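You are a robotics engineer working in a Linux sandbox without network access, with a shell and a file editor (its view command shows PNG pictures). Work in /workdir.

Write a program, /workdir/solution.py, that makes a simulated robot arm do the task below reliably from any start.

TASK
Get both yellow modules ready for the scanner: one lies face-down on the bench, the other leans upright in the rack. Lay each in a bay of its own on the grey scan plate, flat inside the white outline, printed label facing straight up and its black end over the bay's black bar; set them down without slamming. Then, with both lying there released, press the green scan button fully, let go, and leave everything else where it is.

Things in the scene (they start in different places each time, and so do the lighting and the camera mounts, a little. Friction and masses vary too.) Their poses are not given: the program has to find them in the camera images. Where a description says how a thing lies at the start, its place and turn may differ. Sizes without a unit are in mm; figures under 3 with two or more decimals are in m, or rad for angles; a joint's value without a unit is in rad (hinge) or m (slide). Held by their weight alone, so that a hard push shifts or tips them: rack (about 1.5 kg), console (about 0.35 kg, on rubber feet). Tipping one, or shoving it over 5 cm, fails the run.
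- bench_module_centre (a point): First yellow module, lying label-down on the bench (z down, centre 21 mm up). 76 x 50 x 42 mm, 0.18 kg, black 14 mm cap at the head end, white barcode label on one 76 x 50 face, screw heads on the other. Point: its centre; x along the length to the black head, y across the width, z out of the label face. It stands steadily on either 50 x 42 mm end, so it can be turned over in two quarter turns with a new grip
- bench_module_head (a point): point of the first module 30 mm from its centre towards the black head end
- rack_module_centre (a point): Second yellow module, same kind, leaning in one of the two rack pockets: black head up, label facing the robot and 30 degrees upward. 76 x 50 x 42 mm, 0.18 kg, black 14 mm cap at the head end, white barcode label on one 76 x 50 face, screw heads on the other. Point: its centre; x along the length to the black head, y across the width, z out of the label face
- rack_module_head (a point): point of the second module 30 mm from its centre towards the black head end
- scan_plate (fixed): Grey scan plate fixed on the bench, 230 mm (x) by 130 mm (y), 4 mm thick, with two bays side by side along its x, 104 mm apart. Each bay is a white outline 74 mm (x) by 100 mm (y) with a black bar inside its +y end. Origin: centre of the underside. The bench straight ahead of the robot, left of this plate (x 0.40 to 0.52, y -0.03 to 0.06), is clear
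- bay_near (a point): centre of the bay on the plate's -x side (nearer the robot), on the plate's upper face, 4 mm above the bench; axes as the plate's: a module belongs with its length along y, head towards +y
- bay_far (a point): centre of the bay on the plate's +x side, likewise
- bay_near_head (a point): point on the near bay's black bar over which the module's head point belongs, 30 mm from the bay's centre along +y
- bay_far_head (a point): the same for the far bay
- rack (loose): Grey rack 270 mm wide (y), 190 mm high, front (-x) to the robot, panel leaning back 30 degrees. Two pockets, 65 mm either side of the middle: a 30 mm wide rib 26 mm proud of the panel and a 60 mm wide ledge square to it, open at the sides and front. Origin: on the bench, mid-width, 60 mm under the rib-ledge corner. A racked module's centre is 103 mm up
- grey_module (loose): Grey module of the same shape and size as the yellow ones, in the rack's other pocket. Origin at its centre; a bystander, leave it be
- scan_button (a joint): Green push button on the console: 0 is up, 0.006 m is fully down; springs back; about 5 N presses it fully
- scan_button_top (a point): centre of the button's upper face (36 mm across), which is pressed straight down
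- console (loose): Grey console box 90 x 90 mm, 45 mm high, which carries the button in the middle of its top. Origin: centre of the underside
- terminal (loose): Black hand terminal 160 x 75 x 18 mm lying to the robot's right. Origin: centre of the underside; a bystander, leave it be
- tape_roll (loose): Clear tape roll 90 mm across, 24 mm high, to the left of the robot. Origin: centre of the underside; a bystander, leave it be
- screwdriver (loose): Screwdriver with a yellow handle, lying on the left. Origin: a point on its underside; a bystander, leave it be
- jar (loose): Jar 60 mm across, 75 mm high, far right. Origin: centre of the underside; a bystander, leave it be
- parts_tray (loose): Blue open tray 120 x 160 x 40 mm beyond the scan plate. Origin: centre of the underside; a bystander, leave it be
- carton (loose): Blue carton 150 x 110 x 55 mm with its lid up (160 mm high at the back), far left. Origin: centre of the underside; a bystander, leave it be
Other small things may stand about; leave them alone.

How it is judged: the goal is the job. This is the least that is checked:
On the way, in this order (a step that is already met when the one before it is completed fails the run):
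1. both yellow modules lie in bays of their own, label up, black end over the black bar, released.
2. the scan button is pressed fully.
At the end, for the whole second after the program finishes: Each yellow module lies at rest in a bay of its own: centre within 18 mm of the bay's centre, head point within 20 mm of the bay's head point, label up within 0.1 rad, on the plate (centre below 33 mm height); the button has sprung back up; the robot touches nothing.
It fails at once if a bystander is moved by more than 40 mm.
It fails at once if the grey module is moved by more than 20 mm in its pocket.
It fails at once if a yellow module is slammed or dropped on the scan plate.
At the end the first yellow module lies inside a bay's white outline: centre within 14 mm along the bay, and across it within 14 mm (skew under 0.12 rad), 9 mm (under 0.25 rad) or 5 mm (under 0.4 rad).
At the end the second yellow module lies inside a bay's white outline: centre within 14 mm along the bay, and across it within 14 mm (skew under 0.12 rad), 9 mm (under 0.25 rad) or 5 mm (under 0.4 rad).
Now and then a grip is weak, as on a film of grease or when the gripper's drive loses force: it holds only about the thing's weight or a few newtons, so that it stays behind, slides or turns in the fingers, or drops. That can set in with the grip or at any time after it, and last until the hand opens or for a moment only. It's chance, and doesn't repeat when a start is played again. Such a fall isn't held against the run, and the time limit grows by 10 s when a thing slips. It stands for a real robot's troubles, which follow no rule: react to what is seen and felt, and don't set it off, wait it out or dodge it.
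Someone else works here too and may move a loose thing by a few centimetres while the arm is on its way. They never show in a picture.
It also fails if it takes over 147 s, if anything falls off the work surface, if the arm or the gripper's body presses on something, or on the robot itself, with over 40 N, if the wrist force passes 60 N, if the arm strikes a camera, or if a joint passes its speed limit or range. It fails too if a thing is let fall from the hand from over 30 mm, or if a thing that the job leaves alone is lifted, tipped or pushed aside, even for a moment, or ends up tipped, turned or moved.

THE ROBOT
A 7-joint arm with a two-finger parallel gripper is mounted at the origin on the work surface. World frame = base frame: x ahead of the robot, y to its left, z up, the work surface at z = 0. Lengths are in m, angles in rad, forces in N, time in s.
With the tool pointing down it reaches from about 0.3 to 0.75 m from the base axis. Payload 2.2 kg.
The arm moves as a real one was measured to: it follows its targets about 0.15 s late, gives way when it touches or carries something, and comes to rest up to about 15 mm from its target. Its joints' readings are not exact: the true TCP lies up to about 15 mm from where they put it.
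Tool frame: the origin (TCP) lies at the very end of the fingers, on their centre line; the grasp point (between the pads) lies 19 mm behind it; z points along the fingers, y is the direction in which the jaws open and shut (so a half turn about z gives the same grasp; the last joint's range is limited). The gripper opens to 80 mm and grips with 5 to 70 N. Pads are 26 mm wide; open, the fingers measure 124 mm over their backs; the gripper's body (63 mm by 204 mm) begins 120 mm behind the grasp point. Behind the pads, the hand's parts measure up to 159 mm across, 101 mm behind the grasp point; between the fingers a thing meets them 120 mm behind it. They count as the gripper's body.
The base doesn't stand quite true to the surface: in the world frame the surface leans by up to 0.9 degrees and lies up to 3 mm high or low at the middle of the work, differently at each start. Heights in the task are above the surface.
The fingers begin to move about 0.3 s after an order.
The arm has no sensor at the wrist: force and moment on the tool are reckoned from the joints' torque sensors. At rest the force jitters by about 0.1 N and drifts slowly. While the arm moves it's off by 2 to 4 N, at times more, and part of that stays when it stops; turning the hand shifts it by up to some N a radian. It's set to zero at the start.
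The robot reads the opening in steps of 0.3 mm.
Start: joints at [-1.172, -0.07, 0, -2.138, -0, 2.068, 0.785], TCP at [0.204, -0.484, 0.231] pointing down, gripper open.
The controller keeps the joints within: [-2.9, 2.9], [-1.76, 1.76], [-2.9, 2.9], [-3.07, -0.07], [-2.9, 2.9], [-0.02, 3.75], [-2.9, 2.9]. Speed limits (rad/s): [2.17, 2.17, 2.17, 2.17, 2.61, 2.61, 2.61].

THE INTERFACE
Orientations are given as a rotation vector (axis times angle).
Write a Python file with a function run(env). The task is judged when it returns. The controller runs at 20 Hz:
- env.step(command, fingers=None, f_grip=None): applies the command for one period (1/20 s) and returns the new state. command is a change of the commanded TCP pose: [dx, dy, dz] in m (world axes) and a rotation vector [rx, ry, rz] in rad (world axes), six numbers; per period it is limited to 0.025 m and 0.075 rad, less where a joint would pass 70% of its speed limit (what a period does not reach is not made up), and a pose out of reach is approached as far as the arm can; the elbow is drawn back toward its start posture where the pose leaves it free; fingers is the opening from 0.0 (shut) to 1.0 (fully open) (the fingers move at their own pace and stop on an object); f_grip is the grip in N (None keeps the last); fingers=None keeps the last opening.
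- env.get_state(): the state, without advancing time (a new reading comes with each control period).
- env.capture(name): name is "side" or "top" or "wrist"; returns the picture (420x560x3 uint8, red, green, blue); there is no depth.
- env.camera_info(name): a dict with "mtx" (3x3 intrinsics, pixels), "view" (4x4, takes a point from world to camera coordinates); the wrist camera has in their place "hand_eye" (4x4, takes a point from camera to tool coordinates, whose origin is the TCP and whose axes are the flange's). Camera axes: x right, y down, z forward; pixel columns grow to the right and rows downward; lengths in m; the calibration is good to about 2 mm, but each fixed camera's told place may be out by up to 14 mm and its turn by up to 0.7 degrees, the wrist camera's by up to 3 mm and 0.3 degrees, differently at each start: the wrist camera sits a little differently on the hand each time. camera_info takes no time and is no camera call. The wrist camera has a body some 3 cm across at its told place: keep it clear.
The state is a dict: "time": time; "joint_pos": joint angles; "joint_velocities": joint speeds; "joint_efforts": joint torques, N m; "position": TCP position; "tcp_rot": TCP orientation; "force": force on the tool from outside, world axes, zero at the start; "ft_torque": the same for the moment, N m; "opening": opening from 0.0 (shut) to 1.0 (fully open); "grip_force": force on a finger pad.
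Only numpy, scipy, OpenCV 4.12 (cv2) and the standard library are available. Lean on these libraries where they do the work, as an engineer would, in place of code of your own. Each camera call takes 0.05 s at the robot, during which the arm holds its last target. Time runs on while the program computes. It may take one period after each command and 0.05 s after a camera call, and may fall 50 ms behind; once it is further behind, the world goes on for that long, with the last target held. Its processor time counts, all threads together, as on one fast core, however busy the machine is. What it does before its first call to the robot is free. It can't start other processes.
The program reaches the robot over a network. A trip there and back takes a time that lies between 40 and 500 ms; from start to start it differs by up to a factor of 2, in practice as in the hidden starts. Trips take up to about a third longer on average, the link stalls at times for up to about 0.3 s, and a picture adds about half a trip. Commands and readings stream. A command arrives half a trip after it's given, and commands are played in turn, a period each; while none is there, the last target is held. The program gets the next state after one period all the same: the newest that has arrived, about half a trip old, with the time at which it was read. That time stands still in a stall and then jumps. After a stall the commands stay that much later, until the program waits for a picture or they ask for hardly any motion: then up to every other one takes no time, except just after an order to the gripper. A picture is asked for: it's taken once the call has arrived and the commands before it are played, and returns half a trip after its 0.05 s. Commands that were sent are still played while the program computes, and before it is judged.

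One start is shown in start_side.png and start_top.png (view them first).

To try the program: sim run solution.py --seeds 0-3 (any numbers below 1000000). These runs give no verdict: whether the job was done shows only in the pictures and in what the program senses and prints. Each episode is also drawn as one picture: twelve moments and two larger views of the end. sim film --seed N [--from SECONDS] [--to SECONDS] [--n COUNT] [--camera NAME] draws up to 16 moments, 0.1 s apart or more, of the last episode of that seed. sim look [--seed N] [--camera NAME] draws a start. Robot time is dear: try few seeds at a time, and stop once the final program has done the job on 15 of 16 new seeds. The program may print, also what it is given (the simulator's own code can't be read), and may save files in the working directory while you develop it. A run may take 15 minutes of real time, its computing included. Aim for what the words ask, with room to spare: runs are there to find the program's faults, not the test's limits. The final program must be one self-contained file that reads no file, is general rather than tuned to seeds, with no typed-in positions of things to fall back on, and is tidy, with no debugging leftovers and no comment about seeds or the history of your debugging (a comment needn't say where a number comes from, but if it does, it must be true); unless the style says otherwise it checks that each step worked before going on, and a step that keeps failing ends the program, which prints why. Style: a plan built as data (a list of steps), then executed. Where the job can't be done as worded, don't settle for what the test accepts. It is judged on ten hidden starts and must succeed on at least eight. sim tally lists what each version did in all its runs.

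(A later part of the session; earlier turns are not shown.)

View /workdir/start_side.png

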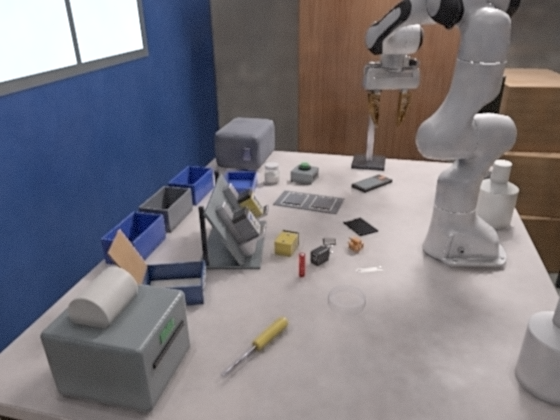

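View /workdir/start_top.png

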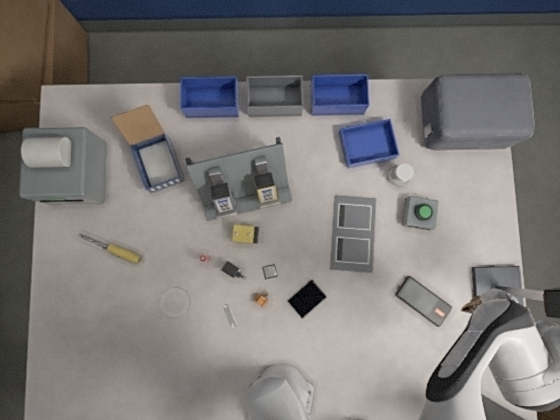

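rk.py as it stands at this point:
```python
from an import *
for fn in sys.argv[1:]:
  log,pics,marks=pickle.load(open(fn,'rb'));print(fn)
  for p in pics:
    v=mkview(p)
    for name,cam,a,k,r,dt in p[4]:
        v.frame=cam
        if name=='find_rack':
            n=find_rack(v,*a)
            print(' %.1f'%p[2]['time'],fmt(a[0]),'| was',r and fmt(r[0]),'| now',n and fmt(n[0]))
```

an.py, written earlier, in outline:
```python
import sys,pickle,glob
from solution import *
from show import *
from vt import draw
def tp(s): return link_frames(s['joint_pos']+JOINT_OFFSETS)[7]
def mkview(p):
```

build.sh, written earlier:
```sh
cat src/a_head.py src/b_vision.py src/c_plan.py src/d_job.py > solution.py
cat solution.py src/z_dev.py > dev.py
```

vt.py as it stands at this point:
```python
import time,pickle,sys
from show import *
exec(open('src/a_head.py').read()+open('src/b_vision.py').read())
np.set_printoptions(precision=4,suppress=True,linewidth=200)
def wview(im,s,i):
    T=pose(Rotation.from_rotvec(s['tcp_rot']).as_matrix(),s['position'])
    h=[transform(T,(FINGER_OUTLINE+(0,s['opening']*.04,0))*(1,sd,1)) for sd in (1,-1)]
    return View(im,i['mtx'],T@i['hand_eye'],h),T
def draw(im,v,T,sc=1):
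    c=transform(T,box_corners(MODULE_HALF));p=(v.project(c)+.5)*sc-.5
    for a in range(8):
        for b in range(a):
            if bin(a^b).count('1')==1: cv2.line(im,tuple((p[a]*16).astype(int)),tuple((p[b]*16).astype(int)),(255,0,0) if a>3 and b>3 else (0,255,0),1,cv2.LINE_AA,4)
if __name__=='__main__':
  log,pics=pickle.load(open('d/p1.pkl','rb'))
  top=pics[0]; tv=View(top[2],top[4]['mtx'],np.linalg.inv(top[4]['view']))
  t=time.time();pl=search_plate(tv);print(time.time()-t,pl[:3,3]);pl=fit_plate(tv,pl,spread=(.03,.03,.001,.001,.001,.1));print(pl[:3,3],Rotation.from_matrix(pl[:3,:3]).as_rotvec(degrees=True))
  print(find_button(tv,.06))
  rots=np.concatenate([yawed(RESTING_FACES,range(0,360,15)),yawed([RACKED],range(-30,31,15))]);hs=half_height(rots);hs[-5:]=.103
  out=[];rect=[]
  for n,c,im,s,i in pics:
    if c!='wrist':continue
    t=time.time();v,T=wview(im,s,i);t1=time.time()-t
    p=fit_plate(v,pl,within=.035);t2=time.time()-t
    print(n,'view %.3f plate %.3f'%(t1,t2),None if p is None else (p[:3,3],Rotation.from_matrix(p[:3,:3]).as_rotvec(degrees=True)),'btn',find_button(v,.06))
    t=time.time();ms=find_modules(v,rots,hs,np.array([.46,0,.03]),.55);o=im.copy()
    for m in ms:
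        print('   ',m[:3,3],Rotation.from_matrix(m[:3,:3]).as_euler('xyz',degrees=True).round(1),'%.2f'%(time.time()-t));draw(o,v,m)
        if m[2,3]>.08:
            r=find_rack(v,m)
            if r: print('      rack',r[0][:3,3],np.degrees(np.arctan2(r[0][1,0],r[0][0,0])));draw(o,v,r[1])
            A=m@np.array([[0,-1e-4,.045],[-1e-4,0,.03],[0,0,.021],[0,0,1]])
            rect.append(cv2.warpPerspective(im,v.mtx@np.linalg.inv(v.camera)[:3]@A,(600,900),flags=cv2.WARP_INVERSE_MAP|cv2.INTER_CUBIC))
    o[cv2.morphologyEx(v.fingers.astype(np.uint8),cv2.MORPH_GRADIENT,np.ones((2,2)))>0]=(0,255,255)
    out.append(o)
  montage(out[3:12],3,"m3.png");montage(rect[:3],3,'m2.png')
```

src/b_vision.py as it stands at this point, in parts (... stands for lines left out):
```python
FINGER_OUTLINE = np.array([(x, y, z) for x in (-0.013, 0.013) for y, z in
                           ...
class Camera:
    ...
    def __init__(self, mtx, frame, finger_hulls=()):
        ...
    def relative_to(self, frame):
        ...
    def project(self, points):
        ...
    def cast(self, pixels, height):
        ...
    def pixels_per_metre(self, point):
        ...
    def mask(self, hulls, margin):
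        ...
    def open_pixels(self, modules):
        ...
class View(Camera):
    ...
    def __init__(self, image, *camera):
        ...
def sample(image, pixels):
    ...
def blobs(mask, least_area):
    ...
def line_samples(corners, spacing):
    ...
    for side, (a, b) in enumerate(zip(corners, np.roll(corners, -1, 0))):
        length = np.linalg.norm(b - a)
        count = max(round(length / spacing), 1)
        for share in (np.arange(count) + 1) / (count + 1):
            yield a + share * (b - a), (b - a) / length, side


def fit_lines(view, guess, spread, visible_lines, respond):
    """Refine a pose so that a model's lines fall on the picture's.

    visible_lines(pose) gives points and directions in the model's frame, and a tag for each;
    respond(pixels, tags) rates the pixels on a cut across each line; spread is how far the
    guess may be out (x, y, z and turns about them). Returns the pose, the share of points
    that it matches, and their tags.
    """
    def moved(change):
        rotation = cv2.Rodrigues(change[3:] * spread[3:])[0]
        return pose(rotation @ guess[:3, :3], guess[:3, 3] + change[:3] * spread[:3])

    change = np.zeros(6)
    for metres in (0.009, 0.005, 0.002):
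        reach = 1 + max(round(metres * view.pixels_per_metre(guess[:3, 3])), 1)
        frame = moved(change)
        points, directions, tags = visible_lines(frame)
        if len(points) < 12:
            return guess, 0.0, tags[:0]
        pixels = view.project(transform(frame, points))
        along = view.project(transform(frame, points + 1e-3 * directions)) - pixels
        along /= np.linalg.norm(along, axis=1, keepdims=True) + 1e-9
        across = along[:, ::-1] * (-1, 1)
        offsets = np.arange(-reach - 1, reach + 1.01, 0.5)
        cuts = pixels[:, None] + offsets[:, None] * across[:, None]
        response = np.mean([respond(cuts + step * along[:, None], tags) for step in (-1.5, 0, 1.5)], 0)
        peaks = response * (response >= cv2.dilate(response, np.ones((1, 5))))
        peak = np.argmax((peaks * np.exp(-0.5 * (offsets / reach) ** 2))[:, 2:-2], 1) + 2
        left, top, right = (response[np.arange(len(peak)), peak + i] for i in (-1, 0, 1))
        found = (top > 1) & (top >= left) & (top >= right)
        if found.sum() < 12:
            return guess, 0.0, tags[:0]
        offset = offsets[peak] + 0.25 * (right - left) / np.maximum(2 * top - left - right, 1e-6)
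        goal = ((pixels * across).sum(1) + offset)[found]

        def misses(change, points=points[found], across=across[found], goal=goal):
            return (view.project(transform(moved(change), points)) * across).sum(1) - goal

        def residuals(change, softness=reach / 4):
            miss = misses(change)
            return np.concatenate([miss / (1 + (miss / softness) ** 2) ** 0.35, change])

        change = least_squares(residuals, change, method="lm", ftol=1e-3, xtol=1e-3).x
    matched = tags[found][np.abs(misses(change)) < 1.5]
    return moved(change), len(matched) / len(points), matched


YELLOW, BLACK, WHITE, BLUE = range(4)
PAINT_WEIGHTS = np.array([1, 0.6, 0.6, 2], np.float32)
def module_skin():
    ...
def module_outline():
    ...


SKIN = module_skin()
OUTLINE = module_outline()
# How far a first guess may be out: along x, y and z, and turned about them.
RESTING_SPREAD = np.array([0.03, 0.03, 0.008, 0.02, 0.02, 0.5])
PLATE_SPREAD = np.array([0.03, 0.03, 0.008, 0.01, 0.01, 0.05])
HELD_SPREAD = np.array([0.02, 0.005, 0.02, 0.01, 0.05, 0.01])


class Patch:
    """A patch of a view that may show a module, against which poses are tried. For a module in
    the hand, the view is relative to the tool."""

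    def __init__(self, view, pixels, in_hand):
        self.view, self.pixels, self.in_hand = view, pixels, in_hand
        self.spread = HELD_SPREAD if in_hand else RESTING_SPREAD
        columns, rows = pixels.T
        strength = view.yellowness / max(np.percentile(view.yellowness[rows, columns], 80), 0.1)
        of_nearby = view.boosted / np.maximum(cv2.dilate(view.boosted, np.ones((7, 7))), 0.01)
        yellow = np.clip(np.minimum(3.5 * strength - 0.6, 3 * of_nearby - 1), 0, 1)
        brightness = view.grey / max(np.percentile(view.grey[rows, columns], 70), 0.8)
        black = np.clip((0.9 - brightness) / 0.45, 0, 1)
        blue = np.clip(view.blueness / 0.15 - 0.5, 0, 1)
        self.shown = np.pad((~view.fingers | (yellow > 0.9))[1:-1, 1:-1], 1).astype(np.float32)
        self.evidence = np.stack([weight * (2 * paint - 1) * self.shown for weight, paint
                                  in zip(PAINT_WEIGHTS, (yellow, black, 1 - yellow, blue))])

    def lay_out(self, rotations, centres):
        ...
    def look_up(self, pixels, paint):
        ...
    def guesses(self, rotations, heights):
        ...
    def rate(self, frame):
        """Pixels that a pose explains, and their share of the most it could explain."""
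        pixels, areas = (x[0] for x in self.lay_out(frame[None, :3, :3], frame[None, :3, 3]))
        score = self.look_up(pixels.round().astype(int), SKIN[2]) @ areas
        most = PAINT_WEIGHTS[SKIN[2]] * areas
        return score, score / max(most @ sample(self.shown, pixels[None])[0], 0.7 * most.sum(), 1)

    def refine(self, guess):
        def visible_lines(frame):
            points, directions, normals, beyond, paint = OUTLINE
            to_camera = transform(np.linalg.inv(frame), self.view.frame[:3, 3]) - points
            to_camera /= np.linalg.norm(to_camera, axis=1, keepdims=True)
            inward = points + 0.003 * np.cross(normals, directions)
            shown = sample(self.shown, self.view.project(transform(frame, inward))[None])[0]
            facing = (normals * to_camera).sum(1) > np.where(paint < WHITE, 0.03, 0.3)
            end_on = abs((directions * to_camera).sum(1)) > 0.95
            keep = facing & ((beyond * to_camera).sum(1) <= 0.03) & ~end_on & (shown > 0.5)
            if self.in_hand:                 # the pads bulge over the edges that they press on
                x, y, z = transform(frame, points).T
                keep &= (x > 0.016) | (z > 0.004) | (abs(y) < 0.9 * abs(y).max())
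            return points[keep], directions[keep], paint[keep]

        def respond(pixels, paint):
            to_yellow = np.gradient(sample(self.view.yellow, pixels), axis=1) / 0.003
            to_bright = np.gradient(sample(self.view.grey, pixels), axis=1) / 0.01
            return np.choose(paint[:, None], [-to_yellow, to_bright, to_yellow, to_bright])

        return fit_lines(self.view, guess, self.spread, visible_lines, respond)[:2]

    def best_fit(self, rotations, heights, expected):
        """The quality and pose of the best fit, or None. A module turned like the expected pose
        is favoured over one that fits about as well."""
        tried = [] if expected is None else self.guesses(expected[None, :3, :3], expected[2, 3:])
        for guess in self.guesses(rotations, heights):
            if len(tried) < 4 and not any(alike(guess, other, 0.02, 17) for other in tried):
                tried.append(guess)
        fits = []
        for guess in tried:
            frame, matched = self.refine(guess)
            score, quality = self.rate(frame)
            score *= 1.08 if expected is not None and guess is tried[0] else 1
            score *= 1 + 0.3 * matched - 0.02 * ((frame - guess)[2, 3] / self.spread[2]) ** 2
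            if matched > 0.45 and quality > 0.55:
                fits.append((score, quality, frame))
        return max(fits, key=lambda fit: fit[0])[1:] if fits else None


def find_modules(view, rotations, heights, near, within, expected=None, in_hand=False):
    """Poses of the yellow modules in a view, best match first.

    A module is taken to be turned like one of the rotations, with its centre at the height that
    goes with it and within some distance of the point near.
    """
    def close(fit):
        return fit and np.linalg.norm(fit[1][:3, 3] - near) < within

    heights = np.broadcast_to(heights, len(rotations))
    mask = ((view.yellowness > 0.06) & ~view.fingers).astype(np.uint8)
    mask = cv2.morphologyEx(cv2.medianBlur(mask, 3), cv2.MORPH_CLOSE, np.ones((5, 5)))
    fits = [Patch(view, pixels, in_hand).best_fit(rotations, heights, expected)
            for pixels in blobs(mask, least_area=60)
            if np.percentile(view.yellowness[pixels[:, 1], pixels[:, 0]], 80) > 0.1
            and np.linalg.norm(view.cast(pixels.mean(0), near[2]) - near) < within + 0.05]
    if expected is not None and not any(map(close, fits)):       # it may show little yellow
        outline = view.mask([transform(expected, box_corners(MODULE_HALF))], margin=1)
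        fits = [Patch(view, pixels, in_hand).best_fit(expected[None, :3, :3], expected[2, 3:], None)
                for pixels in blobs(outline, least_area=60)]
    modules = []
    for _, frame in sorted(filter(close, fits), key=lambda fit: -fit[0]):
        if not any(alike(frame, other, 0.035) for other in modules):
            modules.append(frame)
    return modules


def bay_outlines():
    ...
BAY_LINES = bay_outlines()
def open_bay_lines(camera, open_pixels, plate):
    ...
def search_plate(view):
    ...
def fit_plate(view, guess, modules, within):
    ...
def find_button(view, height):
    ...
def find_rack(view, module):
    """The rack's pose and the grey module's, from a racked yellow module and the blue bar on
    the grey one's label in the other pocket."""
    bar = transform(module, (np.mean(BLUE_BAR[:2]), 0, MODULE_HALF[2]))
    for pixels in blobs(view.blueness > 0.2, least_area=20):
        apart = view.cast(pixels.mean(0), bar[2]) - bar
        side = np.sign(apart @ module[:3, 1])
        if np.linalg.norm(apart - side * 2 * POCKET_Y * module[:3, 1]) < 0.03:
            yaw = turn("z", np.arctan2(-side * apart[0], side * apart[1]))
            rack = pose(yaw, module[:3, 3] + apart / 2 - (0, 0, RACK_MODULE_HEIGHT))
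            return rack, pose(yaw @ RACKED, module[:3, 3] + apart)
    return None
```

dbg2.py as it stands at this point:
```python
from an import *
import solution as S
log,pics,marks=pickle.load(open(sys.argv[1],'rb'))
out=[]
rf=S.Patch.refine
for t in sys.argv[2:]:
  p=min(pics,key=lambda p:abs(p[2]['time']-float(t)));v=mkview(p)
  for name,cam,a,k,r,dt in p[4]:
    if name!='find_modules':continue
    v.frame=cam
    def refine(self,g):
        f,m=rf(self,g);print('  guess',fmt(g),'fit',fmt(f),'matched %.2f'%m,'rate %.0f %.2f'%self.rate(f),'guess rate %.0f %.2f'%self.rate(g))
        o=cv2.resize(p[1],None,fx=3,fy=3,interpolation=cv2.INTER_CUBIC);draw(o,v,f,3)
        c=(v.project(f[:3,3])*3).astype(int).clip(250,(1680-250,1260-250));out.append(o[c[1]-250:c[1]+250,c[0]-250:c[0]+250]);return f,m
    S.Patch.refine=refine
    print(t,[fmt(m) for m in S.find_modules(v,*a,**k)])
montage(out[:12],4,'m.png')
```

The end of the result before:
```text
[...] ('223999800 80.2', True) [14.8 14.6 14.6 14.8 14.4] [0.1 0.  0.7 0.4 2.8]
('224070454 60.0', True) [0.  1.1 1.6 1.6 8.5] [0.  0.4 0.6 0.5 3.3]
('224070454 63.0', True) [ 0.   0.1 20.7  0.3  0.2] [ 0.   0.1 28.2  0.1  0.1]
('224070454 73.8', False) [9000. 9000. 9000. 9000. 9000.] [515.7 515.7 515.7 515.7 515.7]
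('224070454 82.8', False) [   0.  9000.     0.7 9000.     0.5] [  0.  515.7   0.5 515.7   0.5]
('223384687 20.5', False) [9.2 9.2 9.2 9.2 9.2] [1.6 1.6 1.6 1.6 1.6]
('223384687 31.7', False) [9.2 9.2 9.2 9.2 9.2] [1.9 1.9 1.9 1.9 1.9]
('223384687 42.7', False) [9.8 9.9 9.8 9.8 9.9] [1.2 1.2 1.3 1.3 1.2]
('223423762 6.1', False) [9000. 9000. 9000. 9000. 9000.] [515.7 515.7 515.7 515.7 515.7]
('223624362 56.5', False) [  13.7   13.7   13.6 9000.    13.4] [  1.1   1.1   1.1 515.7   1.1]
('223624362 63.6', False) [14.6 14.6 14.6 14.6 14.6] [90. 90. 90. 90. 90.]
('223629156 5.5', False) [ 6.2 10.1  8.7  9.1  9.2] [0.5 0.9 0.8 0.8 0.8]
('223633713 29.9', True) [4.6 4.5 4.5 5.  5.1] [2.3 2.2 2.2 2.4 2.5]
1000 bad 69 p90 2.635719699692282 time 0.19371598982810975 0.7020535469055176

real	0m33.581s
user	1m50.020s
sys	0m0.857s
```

```bash
cd /workdir && cat > e1.py <<'E'
from ed import *
f='src/b_vision.py'
sub(f,[
("    for metres in (0.009, 0.005, 0.002):\n","    for metres, trust in ((0.009, 8), (0.005, 3), (0.002, 1)):       # trust: in the guess\n"),
("def residuals(change, softness=reach / 4):","def residuals(change, softness=reach / 4, trust=trust):"),
("** 0.35, change])","** 0.35, trust * change])"),
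("""        self.shown = np.pad(""","""        glare = (view.rgb.min(2) > 1.1) & (view.yellowness > 0)
        self.shown = np.pad("""),
("""(yellow, black, 1 - yellow, blue))])
""","""(yellow, black, 1 - yellow, blue))])
        self.evidence[YELLOW, glare] = np.maximum(self.evidence[YELLOW, glare], 0.3)
"""),
("""        fits = []
        for guess in tried:
            frame, matched = self.refine(guess)
            score, quality = self.rate(frame)
            score *= 1.08 if expected is not None and guess is tried[0] else 1
            score *= 1 + 0.3 * matched - 0.02 * ((frame - guess)[2, 3] / self.spread[2]) ** 2
            if matched > 0.45 and quality > 0.55:
""","""        if expected is not None and alike(expected, tried[0], 0.025):
            tried.append(expected)
        fits = []
        for guess in tried:
            frame, matched = self.refine(guess)
            score, quality = self.rate(frame)
            growth = np.divide(*[self.view.pixels_per_metre(f[:3, 3]) for f in (frame, guess)])
            score *= 1.08 if expected is not None and alike(frame, expected, np.inf, 8) else 1
            score *= 1 + 0.3 * matched - 0.02 * ((frame - guess)[2, 3] / self.spread[2]) ** 2
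            score /= growth ** 2             # a fit gains nothing by coming nearer the camera
            if matched > 0.45 and quality > min(0.55, 2.5 * (0.9 - matched)):
"""),
])
between(f,"    bar = transform(module, (np.mean","            yaw = turn(\"z\", np.arctan2(-side","""    bar = np.array([np.mean(BLUE_BAR[:2]), 0, MODULE_HALF[2]])
    facing = view.relative_to(module)
    for pixels in blobs(view.blueness > 0.2, least_area=20):
        patch = facing.cast(pixels, MODULE_HALF[2])                  # in the plane of the labels
        middle, (height, width, _) = patch.mean(0), np.sqrt(12) * patch.std(0)
        cap, label = sample(view.grey, facing.project([middle + [(0.02, 0, 0), (-0.007, 0, 0)]]))[0]
        side = np.sign(middle[1])
        in_pocket = np.linalg.norm(middle - bar - (0, side * 2 * POCKET_Y, 0)) < 0.025
        if in_pocket and height < 0.014 and 0.02 < width < 0.036 and cap < 0.8 * label:
            bar = transform(module, bar)
            apart = view.cast(pixels.mean(0), bar[2]) - bar
""")
E
cat ed.py; python3 e1.py && sh build.sh && tail -22 src/b_vision.py && python3 rk.py old/r_*.pkl d/r_*.pkl | cut -d'|' -f2,3; OMP_NUM_THREADS=1 OPENBLAS_NUM_THREADS=1 python3 pert.py
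```

```text
def sub(fn,pairs):
    s=open(fn).read()
    for a,b in pairs:
        assert s.count(a)==1,(fn,a,s.count(a))
        s=s.replace(a,b)
    open(fn,'w').write(s)
def between(fn,a,b,new):
    s=open(fn).read();i=s.index(a);j=s.index(b,i) if b else len(s)
    open(fn,'w').write(s[:i]+new+s[j:])
    return None


def find_rack(view, module):
    """The rack's pose and the grey module's, from a racked yellow module and the blue bar on
    the grey one's label in the other pocket."""
    bar = np.array([np.mean(BLUE_BAR[:2]), 0, MODULE_HALF[2]])
    facing = view.relative_to(module)
    for pixels in blobs(view.blueness > 0.2, least_area=20):
        patch = facing.cast(pixels, MODULE_HALF[2])                  # in the plane of the labels
        middle, (height, width, _) = patch.mean(0), np.sqrt(12) * patch.std(0)
        cap, label = sample(view.grey, facing.project([middle + [(0.02, 0, 0), (-0.007, 0, 0)]]))[0]
        side = np.sign(middle[1])
        in_pocket = np.linalg.norm(middle - bar - (0, side * 2 * POCKET_Y, 0)) < 0.025
        if in_pocket and height < 0.014 and 0.02 < width < 0.036 and cap < 0.8 * label:
            bar = transform(module, bar)
            apart = view.cast(pixels.mean(0), bar[2]) - bar
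            yaw = turn("z", np.arctan2(-side * apart[0], side * apart[1]))
            rack = pose(yaw, module[:3, 3] + apart / 2 - (0, 0, RACK_MODULE_HEIGHT))
            return rack, pose(yaw @ RACKED, module[:3, 3] + apart)
    return None

old/r_222949816.pkl
 was [630.2  72.8   9.6] [0.  0.  0.3] | now [630.2  72.8   9.6] [0.  0.  0.3]
 was None | now None
 was [622.6  82.    5.6] [0.  0.  1.4] | now [622.6  82.    5.6] [0.  0.  1.4]
old/r_223384687.pkl
 was [534.3   1.8   5.8] [  0.    0.  -16.8] | now [534.3   1.8   5.8] [  0.    0.  -16.8]
old/r_223423762.pkl
 was [605.  120.5   9.5] [ 0.   0.  -2.9] | now [605.  120.5   9.5] [ 0.   0.  -2.9]
 was [603.  136.1   7.2] [ 0.   0.  -2.6] | now None
 was [598.  131.    5.3] [ 0.  0. -2.] | now [598.  131.    5.3] [ 0.  0. -2.]
old/r_223622807.pkl
 was [658.8   9.5   8. ] [ 0.  0. -2.] | now [658.8   9.5   8. ] [ 0.  0. -2.]
 was None | now None
 was [656.6  19.    9.5] [ 0.   0.  -1.4] | now [656.6  19.    9.5] [ 0.   0.  -1.4]
old/r_223624362.pkl
 was [534.8   0.6   3.9] [  0.    0.  -17.2] | now [534.8   0.6   3.9] [  0.    0.  -17.2]
 was [537.2  10.4   7.3] [  0.    0.  -16.7] | now None
 was [535.    9.2   6.1] [  0.    0.  -16.3] | now [535.    9.2   6.1] [  0.    0.  -16.3]
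old/r_223629156.pkl
 was [661.8  39.3   8. ] [ 0.   0.  -0.2] | now [661.8  39.3   8. ] [ 0.   0.  -0.2]
 was None | now None
 was [655.4  52.2  13. ] [ 0.  0. -0.] | now [655.4  52.2  13. ] [ 0.  0. -0.]
old/r_223633713.pkl
 was [672.3 235.9   8.4] [0.  0.  2.1] | now [672.7 102.3   8.4] [ 0.   0.  -1.9]
 was None | now None
 was [676.2 250.1   8.4] [ 0.   0.  -8.6] | now [664.3 115.2   8.4] [ 0.   0.  -1.2]
d/r_223976654.pkl
 was [655.2  23.8  -3.1] [ 0.   0.  -0.5] | now [655.2  23.8  -3.1] [ 0.   0.  -0.5]
 was None | now None
 was [651.8  24.2   1.3] [ 0.   0.  -0.1] | now [651.8  24.2   1.3] [ 0.   0.  -0.1]
d/r_223984234.pkl
 was [547.1   5.6  -0.7] [ 0.   0.  -9.6] | now [547.1   5.6  -0.7] [ 0.   0.  -9.6]
 was None | now None
 was [545.8   7.5   5. ] [ 0.   0.  -9.9] | now [545.8   7.5   5. ] [ 0.   0.  -9.9]
d/r_223999800.pkl
 was [530.5  11.7  -2.6] [  0.    0.  -15.4] | now [530.5  11.7  -2.6] [  0.    0.  -15.4]
 was [531.6  16.7   1.6] [  0.    0.  -15.4] | now None
 was [530.6  12.3  -0.1] [  0.    0.  -15.1] | now [530.6  12.3  -0.1] [  0.    0.  -15.1]
d/r_224070454.pkl
 was [530.9 -37.5   2.2] [0.  0.  6.8] | now [530.9 -37.5   2.2] [0.  0.  6.8]
 was None | now None
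 was [530.7 -38.5   4.7] [0.  0.  6.4] | now [530.7 -38.5   4.7] [0.  0.  6.4]
('223999800 41.8', True) [1.2 1.2 5.7 0.2 0.5] [ 1.7  1.5 15.3  0.1  0.9]
('223999800 57.3', True) [14.7 15.1 14.6 14.8 14.8] [0.1 1.5 2.  0.6 0.7]
('223999800 80.2', True) [14.7 14.8 14.8 14.8 14.2] [0.1 0.1 0.7 0.4 2.9]
('224070454 53.4', False) [0.8 1.1 1.9 1.3 1.3] [  0.1   0.7   0.7 180.  180. ]
('224070454 60.0', True) [0.4 0.1 1.9 1.  9.2] [0.  0.1 0.8 0.5 3.5]
('224070454 73.8', False) [6.5 6.4 6.5 6.4 6.3] [1.2 1.2 1.2 1.2 1.2]
('224070454 89.1', True) [0.9 0.9 0.8 7.2 1. ] [1.5 1.8 1.3 6.6 1.1]
('224070454 93.3', True) [3.9 4.  3.9 4.  4. ] [6.7 6.5 6.8 6.8 6.4]
('223384687 20.5', False) [9.2 9.2 9.2 9.2 9.2] [1.6 1.6 1.6 1.6 1.6]
('223384687 31.7', False) [9.2 9.2 9.2 9.2 9.2] [1.9 1.9 1.9 1.9 1.9]
('223384687 42.7', False) [9.9 9.9 9.9 9.9 9.9] [1.2 1.2 1.3 1.2 1.3]
('223423762 6.1', False) [12.7 12.4 12.6 12.4 12.3] [2.3 2.3 2.3 2.3 2.3]
('223624362 27.5', False) [5.1 0.3 0.4 0.4 0.5] [3.4 0.8 0.8 0.8 0.8]
('223624362 56.5', False) [  13.6   13.6   13.6 9000.    13.7] [  1.1   1.    1.1 515.7   1.1]
('223624362 63.6', False) [14.9 14.9 14.9 14.9 14.9] [90. 90. 90. 90. 90.]
('223629156 5.5', False) [9.3 9.  9.  9.  3.3] [1.1 1.7 1.7 1.7 0.8]
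('223633713 29.9', True) [4.6 4.5 4.5 5.  5.1] [2.3 2.2 2.2 2.4 2.5]
1000 bad 61 p90 2.93660984517591 time 0.23538129353523254 0.6796565055847168
```

```bash
cd /workdir && python3 dbg2.py d/r_224070454.pkl 93.3 53.4 2>/dev/null; cp m.png m4.png; python3 dbg2.py d/r_223999800.pkl 57.3 80.2 41.8 2>/dev/null
```

View /workdir/m4.png

```text
  guess [ 0.5  0.  -8.1] [-143.2    0.1 -179.9] fit [ 2.7 -0.7 -1.8] [-148.4    0.3 -179.6] matched 0.77 rate 9597 0.96 guess rate 7151 0.62
  guess [ 0.5  0.  -8.1] [-163.2    0.1 -179.9] fit [ 3.1 -0.6 -6.6] [-152.     0.1 -179.9] matched 0.61 rate 7775 0.69 guess rate 2046 0.18
  guess [15.5 -0.1 -8.1] [ 176.8    0.  -179.9] fit [12.5 -0.7  0.7] [-179.     0.  -179.3] matched 0.39 rate 7646 0.78 guess rate 7225 0.63
  guess [22.5 -0.1 -8.1] [ 156.8   -0.  -179.9] fit [23.2 -0.8  4.7] [ 158.2   -0.2 -179.5] matched 0.36 rate 4240 0.46 guess rate 993 0.09
  guess [ 2.6 -0.5 -8.1] [-143.2    0.1 -179.9] fit [ 2.7 -0.7 -1.8] [-148.3    0.3 -179.6] matched 0.77 rate 9596 0.96 guess rate 9389 0.80
  guess [-6.5  1.7 -8.1] [-143.2    0.1 -179.9] fit [ 2.7 -0.7 -1.7] [-148.3    0.3 -179.7] matched 0.77 rate 9132 0.91 guess rate 63 0.01
  guess [-60.2  23.9  -8.1] [-153.2    0.1 -179.9] fit [-63.6  23.9   0.7] [-153.2    0.   180. ] matched 0.19 rate 1289 0.19 guess rate 690 0.09
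  guess [-68.1  24.1  -8.1] [-133.2    0.1 -179.9] fit [-58.5  24.1 -20.5] [-133.8    0.   180. ] matched 0.20 rate 851 0.10 guess rate 706 0.10
  guess [-51.8  23.6  -8.1] [-173.2    0.  -179.9] fit [-54.5  18.5   4. ] [-175.8   -0.   180. ] matched 0.28 rate 514 0.07 guess rate -852 -0.11
  guess [ 2.6 -0.5 -8.1] [-143.2    0.1 -179.9] fit [ 2.7 -0.7 -1.8] [-148.3    0.3 -179.6] matched 0.77 rate 9132 0.92 guess rate 8925 0.76
93.3 ['[ 2.7 -0.7 -1.8] [-148.3    0.3 -179.6]']
  guess [423.8  25.2  37.2] [90.1 -0.7 59.9] fit [421.5  28.1  36.8] [90.3  2.1 58.5] matched 0.84 rate 3974 0.96 guess rate 3727 0.86
  guess [424.3  25.1  39.7] [  90.    0. -120.] fit [421.7  28.1  37.4] [  89.9   -2.3 -121.2] matched 0.86 rate 3989 0.96 guess rate 3692 0.85
  guess [408.5  33.   22.7] [180.   0. -30.] fit [409.8  32.9  13.7] [179.9   0.1 -30.9] matched 0.62 rate 3640 0.74 guess rate 3578 0.68
  guess [427.6  22.5  22.7] [-180.    0.  150.] fit [420.9  26.   11.7] [-179.5   -0.   149.1] matched 0.67 rate 3389 0.71 guess rate 3110 0.60
  guess [424.2  28.7  37.2] [90.1 -0.7 59.9] fit [421.6  28.1  36.9] [90.3  2.  58.6] matched 0.86 rate 3976 0.96 guess rate 3834 0.89
  guess [436.3  13.3  37.2] [90.1 -0.7 59.9] fit [448.2  12.   37.9] [90.2 -0.7 58.9] matched 0.33 rate 959 0.24 guess rate 1253 0.30
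  guess [439.1  19.   26.7] [-30.  90.  -0.] fit [439.9  17.4  38.8] [ 34.5  89.9 -66.7] matched 0.20 rate 2266 0.44 guess rate 2011 0.43
  guess [439.1  19.   26.7] [ 30. -90.  -0.] fit [439.9  17.4  38.8] [145.5 -89.9 113.3] matched 0.20 rate 2266 0.44 guess rate 2011 0.43
  guess [437.4  12.9  39.7] [  90.    0. -120.] fit [439.9  17.2  37.6] [  90.     0.  -121.4] matched 0.36 rate 1759 0.43 guess rate 1078 0.26
  guess [424.2  28.7  37.2] [90.1 -0.7 59.9] fit [421.6  28.1  36.9] [90.3  2.  58.6] matched 0.86 rate 4051 0.97 guess rate 4093 0.95
53.4 ['[421.6  28.1  36.9] [90.3  2.  58.6]']
  guess [ 0.8 -5.6 -3.1] [125.   0. 180.] fit [  0.9  -1.7 -17.5] [125.   -0.1 179.9] matched 0.79 rate 3880 0.66 guess rate 3150 0.61
  guess [-6.8 -5.6 -3.1] [ 145.    0. -180.] fit [ -6.3   0.8 -14.9] [ 143.7    0.  -179.9] matched 0.44 rate 3250 0.41 guess rate 2280 0.33
  guess [-21.7  -5.6  -3.1] [ 165.    0. -180.] fit [-23.6  -3.3  -2.8] [ 164.8    0.1 -179.8] matched 0.23 rate 1900 0.23 guess rate 2164 0.27
  guess [-6.8 -5.6 -3.1] [-165.    0.  180.] fit [ -4.6   0.9 -13.9] [-164.9   -0.  -179.9] matched 0.28 rate 1186 0.11 guess rate 526 0.06
  guess [-1.8 -0.  -3.1] [125.   0. 180.] fit [  0.8  -1.7 -17.5] [125.1  -0.  180. ] matched 0.79 rate 3875 0.66 guess rate 4039 0.77
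57.3 ['[  0.9  -1.7 -17.5] [125.   -0.1 179.9]']
  guess [-3.8  1.1 -3.5] [125.   0. 180.] fit [  1.4   2.6 -17.7] [ 125.    -0.  -179.9] matched 0.71 rate 3826 0.67 guess rate 3928 0.79
80.2 ['[  1.4   2.6 -17.7] [ 125.    -0.  -179.9]']
  guess [-3.   1.  -0.9] [  32.6    0.1 -180. ] fit [-1.6  1.2 -1. ] [  33.     0.1 -179.9] matched 1.00 rate 10459 0.90 guess rate 10725 0.92
  guess [ 4.6  0.9 -0.9] [  12.6    0.1 -180. ] fit [0.3 1.2 5.4] [  16.     0.1 -179.8] matched 0.78 rate 10889 0.95 guess rate 11666 0.94
  guess [ 4.6  0.9 -0.9] [ -47.4    0.  -179.9] fit [ 0.8  1.1 18.1] [ -49.4    0.1 -179.7] matched 0.74 rate 7975 0.88 guess rate 9847 0.90
  guess [ 4.6  0.9 -0.9] [ -17.4    0.1 -179.9] fit [-3.   1.3  8. ] [ -16.9   -0.  -179.8] matched 0.62 rate 8904 0.76 guess rate 8586 0.66
  guess [-1.3  1.1 -0.9] [  32.6    0.1 -180. ] fit [-1.6  1.2 -1.1] [  33.     0.1 -179.9] matched 1.00 rate 10461 0.90 guess rate 10502 0.90
  guess [-23.4 -37.4  -0.9] [  32.6    0.1 -180. ] fit [-23.4 -37.4  -0.9] [  32.6    0.1 -180. ] matched 0.00 rate -230 -0.03 guess rate -230 -0.03
  guess [ 14.4 -36.   -0.9] [-107.4   -0.1 -179.9] fit [  9.7 -32.6  20.4] [-106.8   -0.1 -179.9] matched 0.10 rate 1030 0.16 guess rate 722 0.09
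  guess [-23.4 -37.4  -0.9] [ 72.6   0.1 179.9] fit [-23.4 -37.4  -0.9] [ 72.6   0.1 179.9] matched 0.00 rate 1469 0.21 guess rate 1469 0.21
  guess [ 28.3 -35.5  -0.9] [-127.4   -0.1 -180. ] fit [ 28.3 -35.5  -0.9] [-127.4   -0.1 -180. ] matched 0.00 rate -619 -0.06 guess rate -619 -0.06
41.8 ['[-1.6  1.2 -1.1] [  33.     0.1 -179.9]']
```

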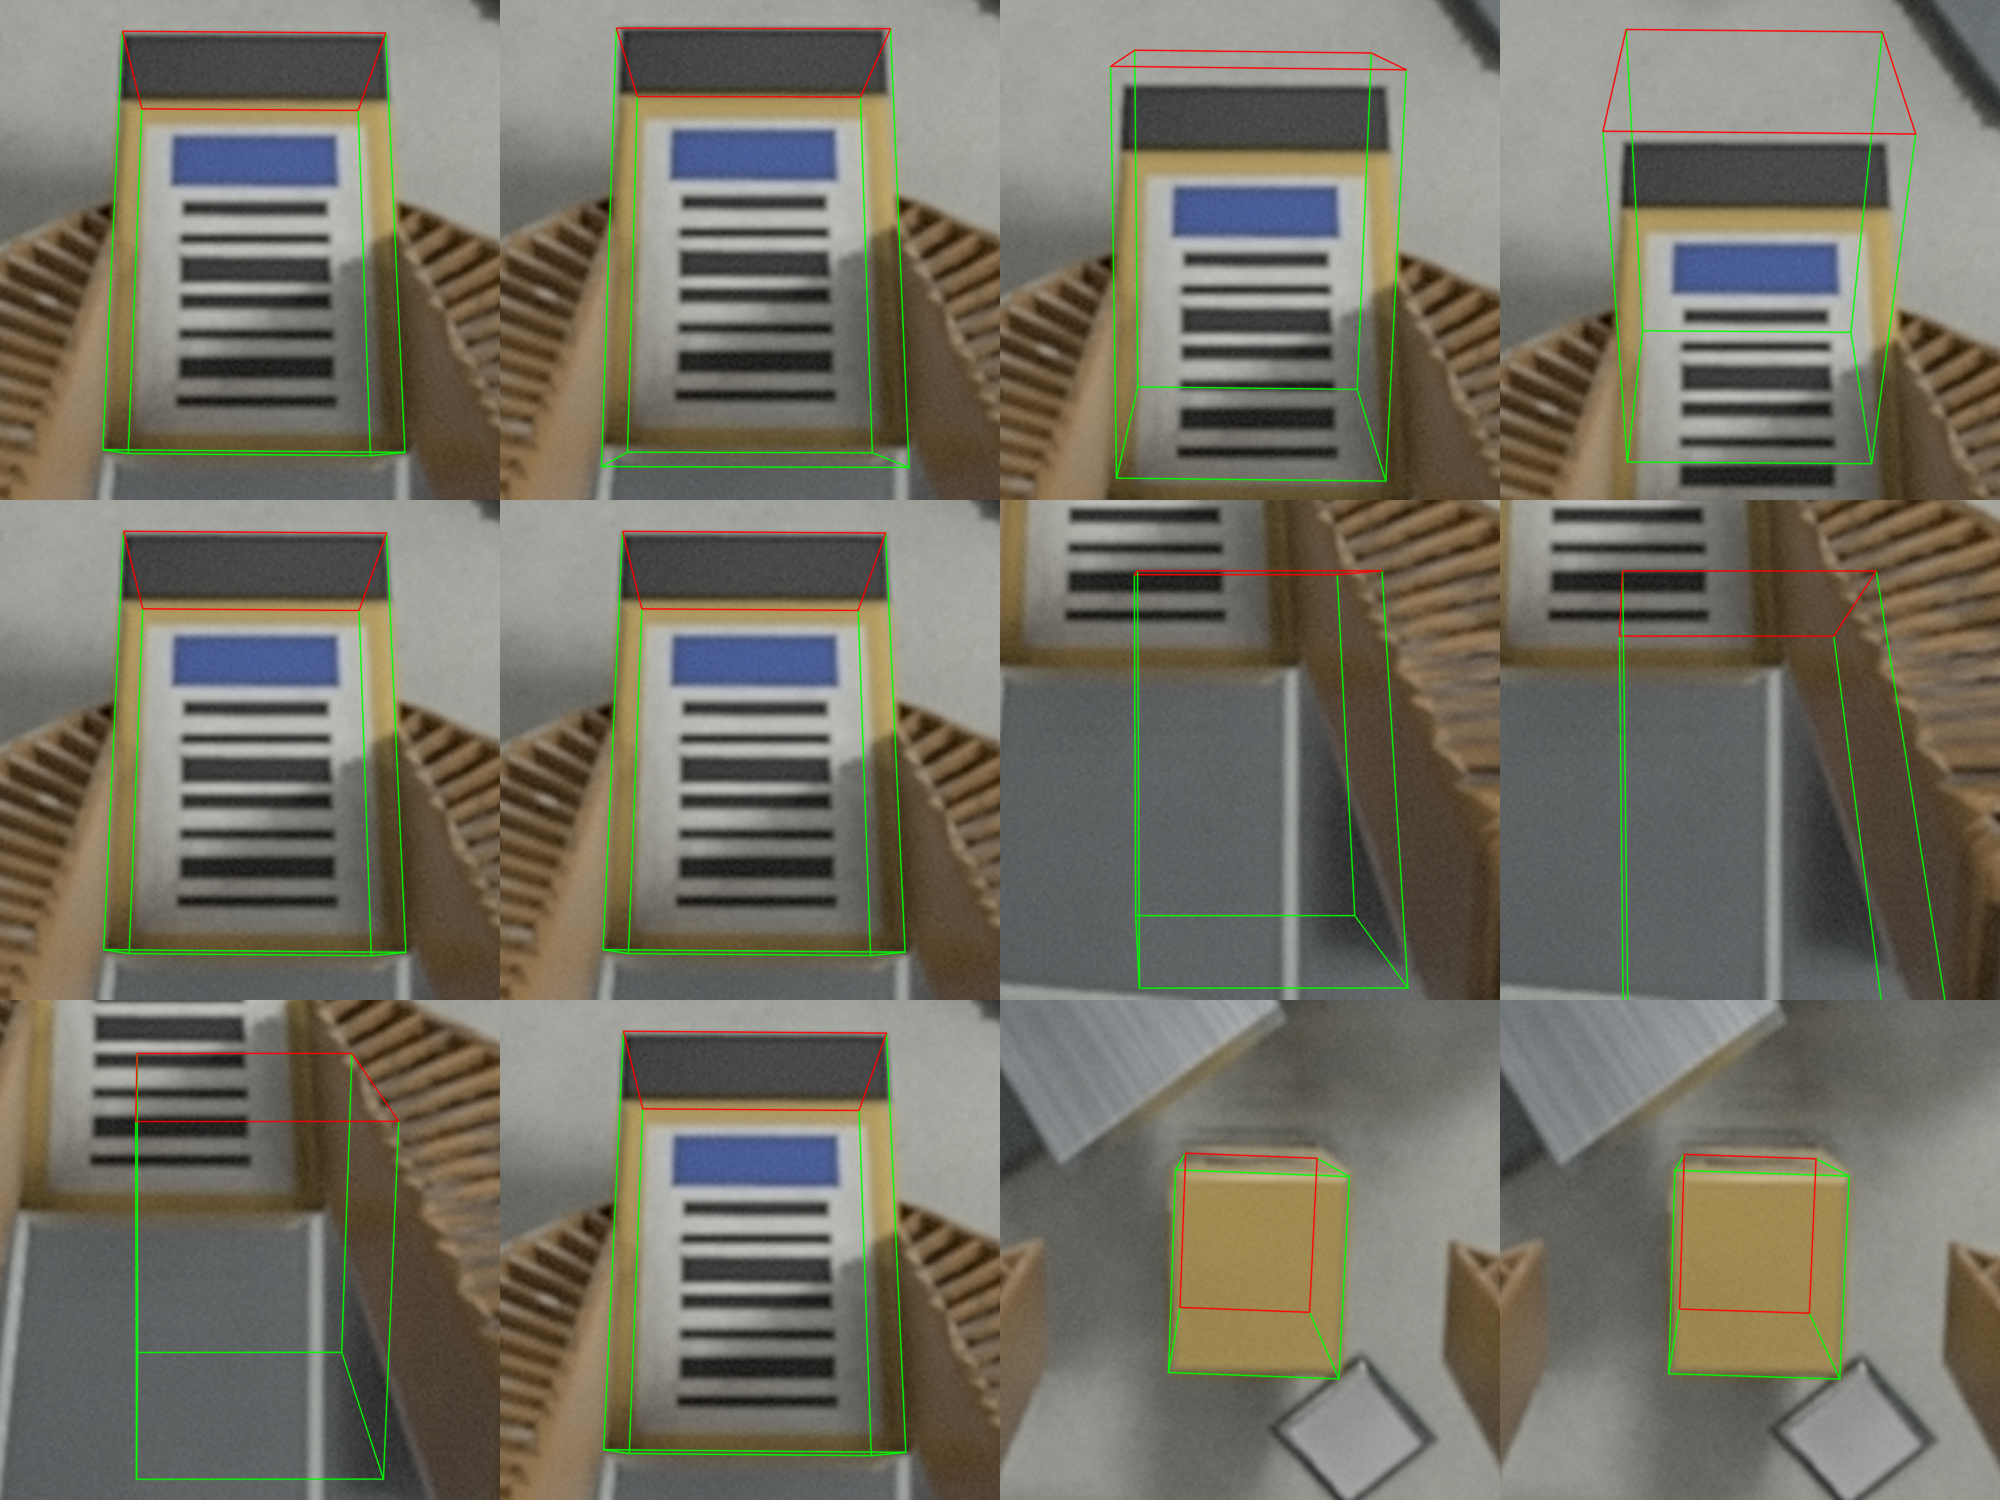

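```bash
cd /workdir && cat > e2.py <<'E'
from ed import *
f='src/b_vision.py'
sub(f,[
("HELD_SPREAD = np.array([0.02, 0.005, 0.02, 0.01, 0.05, 0.01])\n","HELD_SPREAD = np.array([0.02, 0.005, 0.02, 0.01, 0.05, 0.01])\nFIRM_SPREAD = np.array([0.002, 0.002, 0.0004, 0.003, 0.003, 0.003])      # held, and not slid\n"),
("        self.spread = HELD_SPREAD if in_hand else RESTING_SPREAD\n",""),
("    def refine(self, guess):","    def refine(self, guess, spread):"),
("guess, self.spread, visible_lines","guess, spread, visible_lines"),
])
between(f,"    def best_fit(","def find_modules",'''    def best_fit(self, rotations, heights, expected):
        """The quality and pose of the best fit, or None. A module that is turned as expected, or
        sits in the hand as expected, is favoured over one that fits about as well."""
        spread = HELD_SPREAD if self.in_hand else RESTING_SPREAD
        guesses = [] if expected is None else self.guesses(expected[None, :3, :3], expected[2, 3:])
        for guess in self.guesses(rotations, heights):
            if len(guesses) < 4 and not any(alike(guess, other, 0.02, 17) for other in guesses):
                guesses.append(guess)
        trials = [(guess, spread, 1.0) for guess in guesses]
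        if expected is not None:
            trials[0] = (guesses[0], spread, 1.08)
            if alike(expected, guesses[0], 0.025):
                trials.append((expected, FIRM_SPREAD, 1.25) if self.in_hand else
                              (expected, spread, 1.08))
        fits = []
        for guess, leeway, favour in trials:
            frame, matched = self.refine(guess, leeway)
            score, quality = self.rate(frame)
            score *= favour * (1 + 0.3 * matched - 0.02 * ((frame - guess)[2, 3] / spread[2]) ** 2)
            # A fit gains nothing by coming nearer the camera.
            score *= np.divide(*[self.view.pixels_per_metre(f[:3, 3]) for f in (guess, frame)]) ** 2
            if matched > 0.45 and quality > min(0.55, 2.5 * (0.9 - matched)):
                fits.append((score, quality, frame))
        return max(fits, key=lambda fit: fit[0])[1:] if fits else None


''')
E
python3 e2.py; sh build.sh; sed -i 's/def refine(self,g):/def refine(self,g,sp):/; s/rf(self,g)/rf(self,g,sp)/' dbg2.py
cat > held.py <<'E'
# in-hand looks: result vs the expectation from the pick, and whether pretended slides are noticed
from an import *
import warnings;warnings.simplefilter('ignore')
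from multiprocessing import Pool
def job(fn):
  out=[]
  log,pics,marks=pickle.load(open(fn,'rb'));last=None;e0=None
  for p in pics:
    if p[0]!='wrist':continue
    v=mkview(p)
    for name,cam,a,k,r,dt in p[4]:
        if name!='find_modules':continue
        v.frame=cam
        held=k.get('in_hand') or (len(a)>4 and np.ndim(a[4])==1)
        if not held:
            if r: last=r[0];e0=None;lastT=cam@np.linalg.inv(p[3]['hand_eye'])
            continue
        if e0 is None:
            e0=a[4] if k.get('in_hand') else None
            if e0 is None: e0=r[0] if r else None
        if e0 is None: continue
        def run(e):
            rots=turn("y", np.radians(np.arange(0, 360, 10))) @ e[:3, :3]
            n=find_modules(v,rots,e[2,3],e[:3,3],.05,e,in_hand=True);return n[0] if n else None
        f=lambda a,b:'none' if a is None else '%4.1f/%4.1f'%(difference(a,b)[0]*1e3,np.degrees(difference(a,b)[1]))
        n=run(e0);s=fn[-13:-4]+' %5.1f '%p[2]['time']+f(n,e0)+' | '
        if n is None:n=e0
        for d,ang in(((.008,0,0),0),((0,0,-.01),0),((-.006,0,-.008),0),((0,0,0),12),((0,0,0),-12),((.01,0,-.01),35)):
            s+=f(run(pose(turn('y',np.radians(ang))@n[:3,:3],n[:3,3]+d)),n)+'  '
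        out.append(s)
  return out
if __name__=='__main__':
  for s in sum(Pool(4).map(job,sys.argv[1:]),[]):print(s)
E
export OMP_NUM_THREADS=1 OPENBLAS_NUM_THREADS=1; python3 held.py old/r_2236* d/r_*
```

```text
223622807  12.7  0.2/ 0.0 |  0.2/ 0.0  10.1/ 0.1   0.6/ 0.4   0.3/ 0.1   0.5/ 0.7   0.6/ 0.8  
223622807  15.8  0.2/ 0.1 |  0.1/ 0.1   0.3/ 0.7   0.3/ 0.7   0.5/ 0.3   0.3/ 0.9   0.4/ 1.0  
223622807  29.6  0.3/ 0.1 |  0.2/ 0.1   1.9/ 0.9   2.0/ 1.0   7.1/ 3.4   0.8/ 0.4   2.8/ 1.3  
223622807  33.1  0.4/ 0.1 |  0.4/ 0.0   1.6/ 0.4   1.5/ 0.4   2.3/ 0.9   9.6/ 5.0   1.0/ 0.1  
223622807  48.9  0.3/ 0.0 |  0.3/ 0.0   0.7/ 0.9   0.7/ 0.9   0.3/ 1.4   0.3/ 2.0   0.4/ 0.6  
223622807  52.2  0.6/ 0.0 |  0.3/ 0.1   0.6/ 1.2   0.6/ 1.2   0.3/ 2.9   0.3/ 3.6   0.3/ 2.3  
223624362  14.6  0.1/ 0.0 |  0.7/ 1.0   0.7/ 1.0   0.7/ 1.0   1.0/ 1.6   1.4/ 2.1   0.2/ 0.4  
223624362  17.9  0.2/ 0.1 |  0.2/ 0.1   0.6/ 0.5   0.5/ 0.5   0.4/ 1.2   0.8/ 1.2   0.4/ 0.3  
223624362  42.5  0.2/ 0.0 |  0.2/ 0.0   0.7/ 1.4   0.6/ 1.3   3.9/ 8.0   2.7/ 3.5   0.8/ 0.4  
223624362  46.6  0.5/ 0.0 |  0.1/ 0.0   0.5/ 0.2   0.7/ 0.1   4.3/12.0   4.3/ 4.8   8.6/24.3  
223629156  13.3  0.1/ 0.0 |  0.1/ 0.0   0.4/ 0.4   0.4/ 0.4   0.2/ 0.1   0.8/ 0.8   0.7/ 0.8  
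223629156  16.4  0.1/ 0.1 |  0.0/ 0.1   0.4/ 0.9   0.4/ 0.9   0.2/ 0.4   0.5/ 1.2   0.4/ 0.9  
223629156  30.4  0.6/ 0.0 |  0.4/ 0.1   2.7/ 1.5   2.6/ 1.4   5.3/ 2.7   3.9/ 1.9   3.5/ 1.7  
223629156  33.6  0.6/ 0.1 |  0.4/ 0.0   1.3/ 0.2   1.3/ 0.2   1.0/ 0.1   1.1/ 0.1   1.1/ 0.2  
223629156  49.2  0.1/ 0.1 |  0.1/ 0.0   0.2/ 0.3   0.2/ 0.3   2.1/12.0   0.8/ 1.2   0.6/ 1.1  
223629156  52.3  0.5/ 0.1 |  0.3/ 0.1   1.4/ 2.9   1.4/ 2.9   1.9/ 0.3   1.3/11.9   1.1/ 4.1  
223633713  13.3  0.1/ 0.0 |  0.1/ 0.0   0.4/ 0.4   0.4/ 0.4   0.4/ 0.6   0.1/ 0.4   0.3/ 0.4  
223633713  16.5  0.3/ 0.1 |  0.1/ 0.1   0.1/ 0.2   0.1/ 0.2   0.4/ 0.6   0.2/ 0.2   0.2/ 0.4  
223633713  29.9  0.3/ 0.0 |  4.3/ 2.1   4.6/ 2.3   4.7/ 2.3   5.2/ 2.8   0.3/ 0.2   5.0/ 2.4  
223633713  33.1  0.7/ 0.1 |  3.3/ 1.1   3.3/ 1.1   3.3/ 1.1   4.4/11.9   3.0/ 0.9   3.2/ 1.1  
223633713  49.2  0.4/ 0.0 |  0.4/ 0.0   1.1/ 0.7   1.1/ 0.7   0.7/ 1.4   0.6/ 2.8   0.8/ 0.4  
223633713  52.4  0.4/ 0.0 |  0.3/ 0.0   3.1/ 0.5   3.1/ 0.5   2.7/ 2.0   2.7/ 2.8   2.9/ 1.2  
223976654  12.8  1.6/ 0.1 |  0.2/ 0.1  10.0/ 0.1   0.2/ 0.6   0.5/ 1.1   0.1/ 0.4   0.1/ 0.4  
223976654  15.8  1.5/ 0.1 |  0.1/ 0.1   0.7/ 0.8   0.7/ 0.8   1.0/ 1.2   0.6/ 0.4   0.7/ 0.7  
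223976654  30.0  1.8/ 0.1 |  0.2/ 0.1   1.3/ 0.8   1.3/ 0.8   1.8/ 1.2   0.3/ 0.1   2.2/ 1.2  
223976654  33.4  1.6/ 0.0 |  0.2/ 0.0   0.8/ 0.2   0.8/ 0.2   1.5/ 0.6   0.1/ 0.4   0.2/ 0.2  
223976654  49.3  1.5/ 0.1 |  0.1/ 0.1   0.4/ 0.2   0.4/ 0.2   2.4/ 2.3   1.1/ 2.0   2.3/ 2.5  
223976654  52.5  1.4/ 0.0 |  0.2/ 0.0   2.3/ 2.0   2.3/ 1.9   1.6/ 2.8   2.9/ 1.3   0.1/ 0.6  
223984234  15.1  1.2/ 0.1 |  0.5/ 0.0   1.4/ 0.3   1.4/ 0.4   1.6/ 0.6   1.7/ 0.9   1.7/ 0.5  
223984234  18.1  0.9/ 0.1 |  0.3/ 0.1   0.6/ 0.3   0.5/ 0.3   0.4/ 0.7   0.4/ 0.1   0.5/ 0.5  
223984234  33.7  1.2/ 0.1 |  0.4/ 0.2  10.0/ 0.0   0.3/ 0.4   0.6/12.0  27.2/81.9  11.4/30.0  
223984234  37.3 18.9/29.3 |  0.4/ 0.5  15.0/24.3  15.0/24.4   4.8/ 6.4   7.3/10.5   9.9/15.3  
223984234  52.9  1.1/ 0.1 |  0.1/ 0.1   1.0/ 2.3   1.0/ 2.3   0.4/ 1.5   0.6/ 3.3   0.8/ 2.2  
223984234  56.5  1.0/ 0.1 |  0.5/ 1.5   0.6/ 1.4   0.6/ 1.4   0.8/ 1.1   0.4/ 2.8   0.5/ 3.0  
223999800  14.6  0.8/ 0.0 |  1.3/ 0.9   1.4/ 0.9   1.3/ 0.9   1.7/ 1.4   2.0/ 1.8   1.2/ 0.5  
223999800  18.0  0.8/ 0.0 |  0.4/ 0.0   1.0/ 0.2   1.0/ 0.2   0.6/ 1.4   1.6/ 1.1   1.0/ 0.3  
223999800  38.1  1.0/ 0.0 |  0.1/ 0.1   0.2/ 0.2   3.0/ 2.7   4.5/ 6.0   7.9/21.2   1.5/ 1.6  
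223999800  41.8  1.2/ 0.0 |  3.9/ 3.6   2.1/ 0.8   3.9/ 3.7   6.9/ 7.9   9.4/22.3  11.8/26.7  
223999800  57.3  1.0/ 0.0 | 14.9/ 0.1  10.5/ 0.0  14.8/ 0.0  24.7/12.5  10.1/ 8.0  15.0/ 5.1  
223999800  80.2 14.7/ 0.1 |  4.4/ 0.1   4.4/ 0.2   4.4/ 0.1  12.9/11.9  none  none  
224070454  17.2  0.8/ 0.0 |  0.2/ 0.0   0.7/ 0.5   0.9/ 0.6   0.2/ 0.5   1.3/ 2.7   0.6/ 0.3  
224070454  20.5  0.7/ 0.1 |  0.3/ 0.1   1.4/ 0.2   1.3/ 0.2   1.2/ 0.2   1.3/ 0.6   1.3/ 0.6  
224070454  37.4  0.6/ 0.0 |  0.1/ 0.0   0.2/ 0.4   0.2/ 0.4   1.5/ 1.8   2.2/ 1.7   0.4/ 0.7  
224070454  41.7  0.8/ 0.0 |  0.2/ 0.0   0.4/ 0.3   0.5/ 0.3   1.4/ 2.3   1.3/ 4.0   1.6/ 2.4  
224070454  60.0  0.2/ 0.0 |  0.5/ 0.1   0.2/ 0.2   0.1/ 0.2  15.9/ 6.9   0.7/12.0   0.5/ 0.1  
224070454  63.0  0.6/ 0.1 |  0.4/ 0.0  18.7/28.9   3.6/ 0.9   4.5/ 8.1  10.9/11.4  12.9/14.3  
224070454  89.1  0.5/ 0.0 |  0.2/ 0.0   9.3/ 0.1   2.9/ 0.7   1.8/12.0   3.7/ 2.3   3.6/ 1.2  
224070454  93.3  0.6/ 0.1 |  0.4/ 0.0   2.2/ 3.5   2.2/ 3.5   2.0/ 0.2   1.1/ 4.5   0.9/ 4.3  
224070454 109.2  0.7/ 0.1 |  0.4/ 0.0   1.9/ 2.6   1.9/ 2.7   4.6/11.9   3.1/11.9   2.2/ 6.4  
224070454 110.9  0.6/ 0.1 |  1.7/ 4.0   1.7/ 4.4   1.7/ 4.4   2.0/ 5.2   3.3/11.9   2.2/ 5.8  
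224070454 128.5  1.9/ 0.1 |  0.4/ 0.1   1.0/ 2.1   1.1/ 2.1   0.7/ 2.6   3.8/ 7.6   1.1/ 2.0  
224070454 130.3  2.0/ 0.1 |  0.1/ 0.1   1.3/ 1.7   1.1/ 1.7   1.1/ 1.4   5.0/12.0   1.1/ 1.6
```

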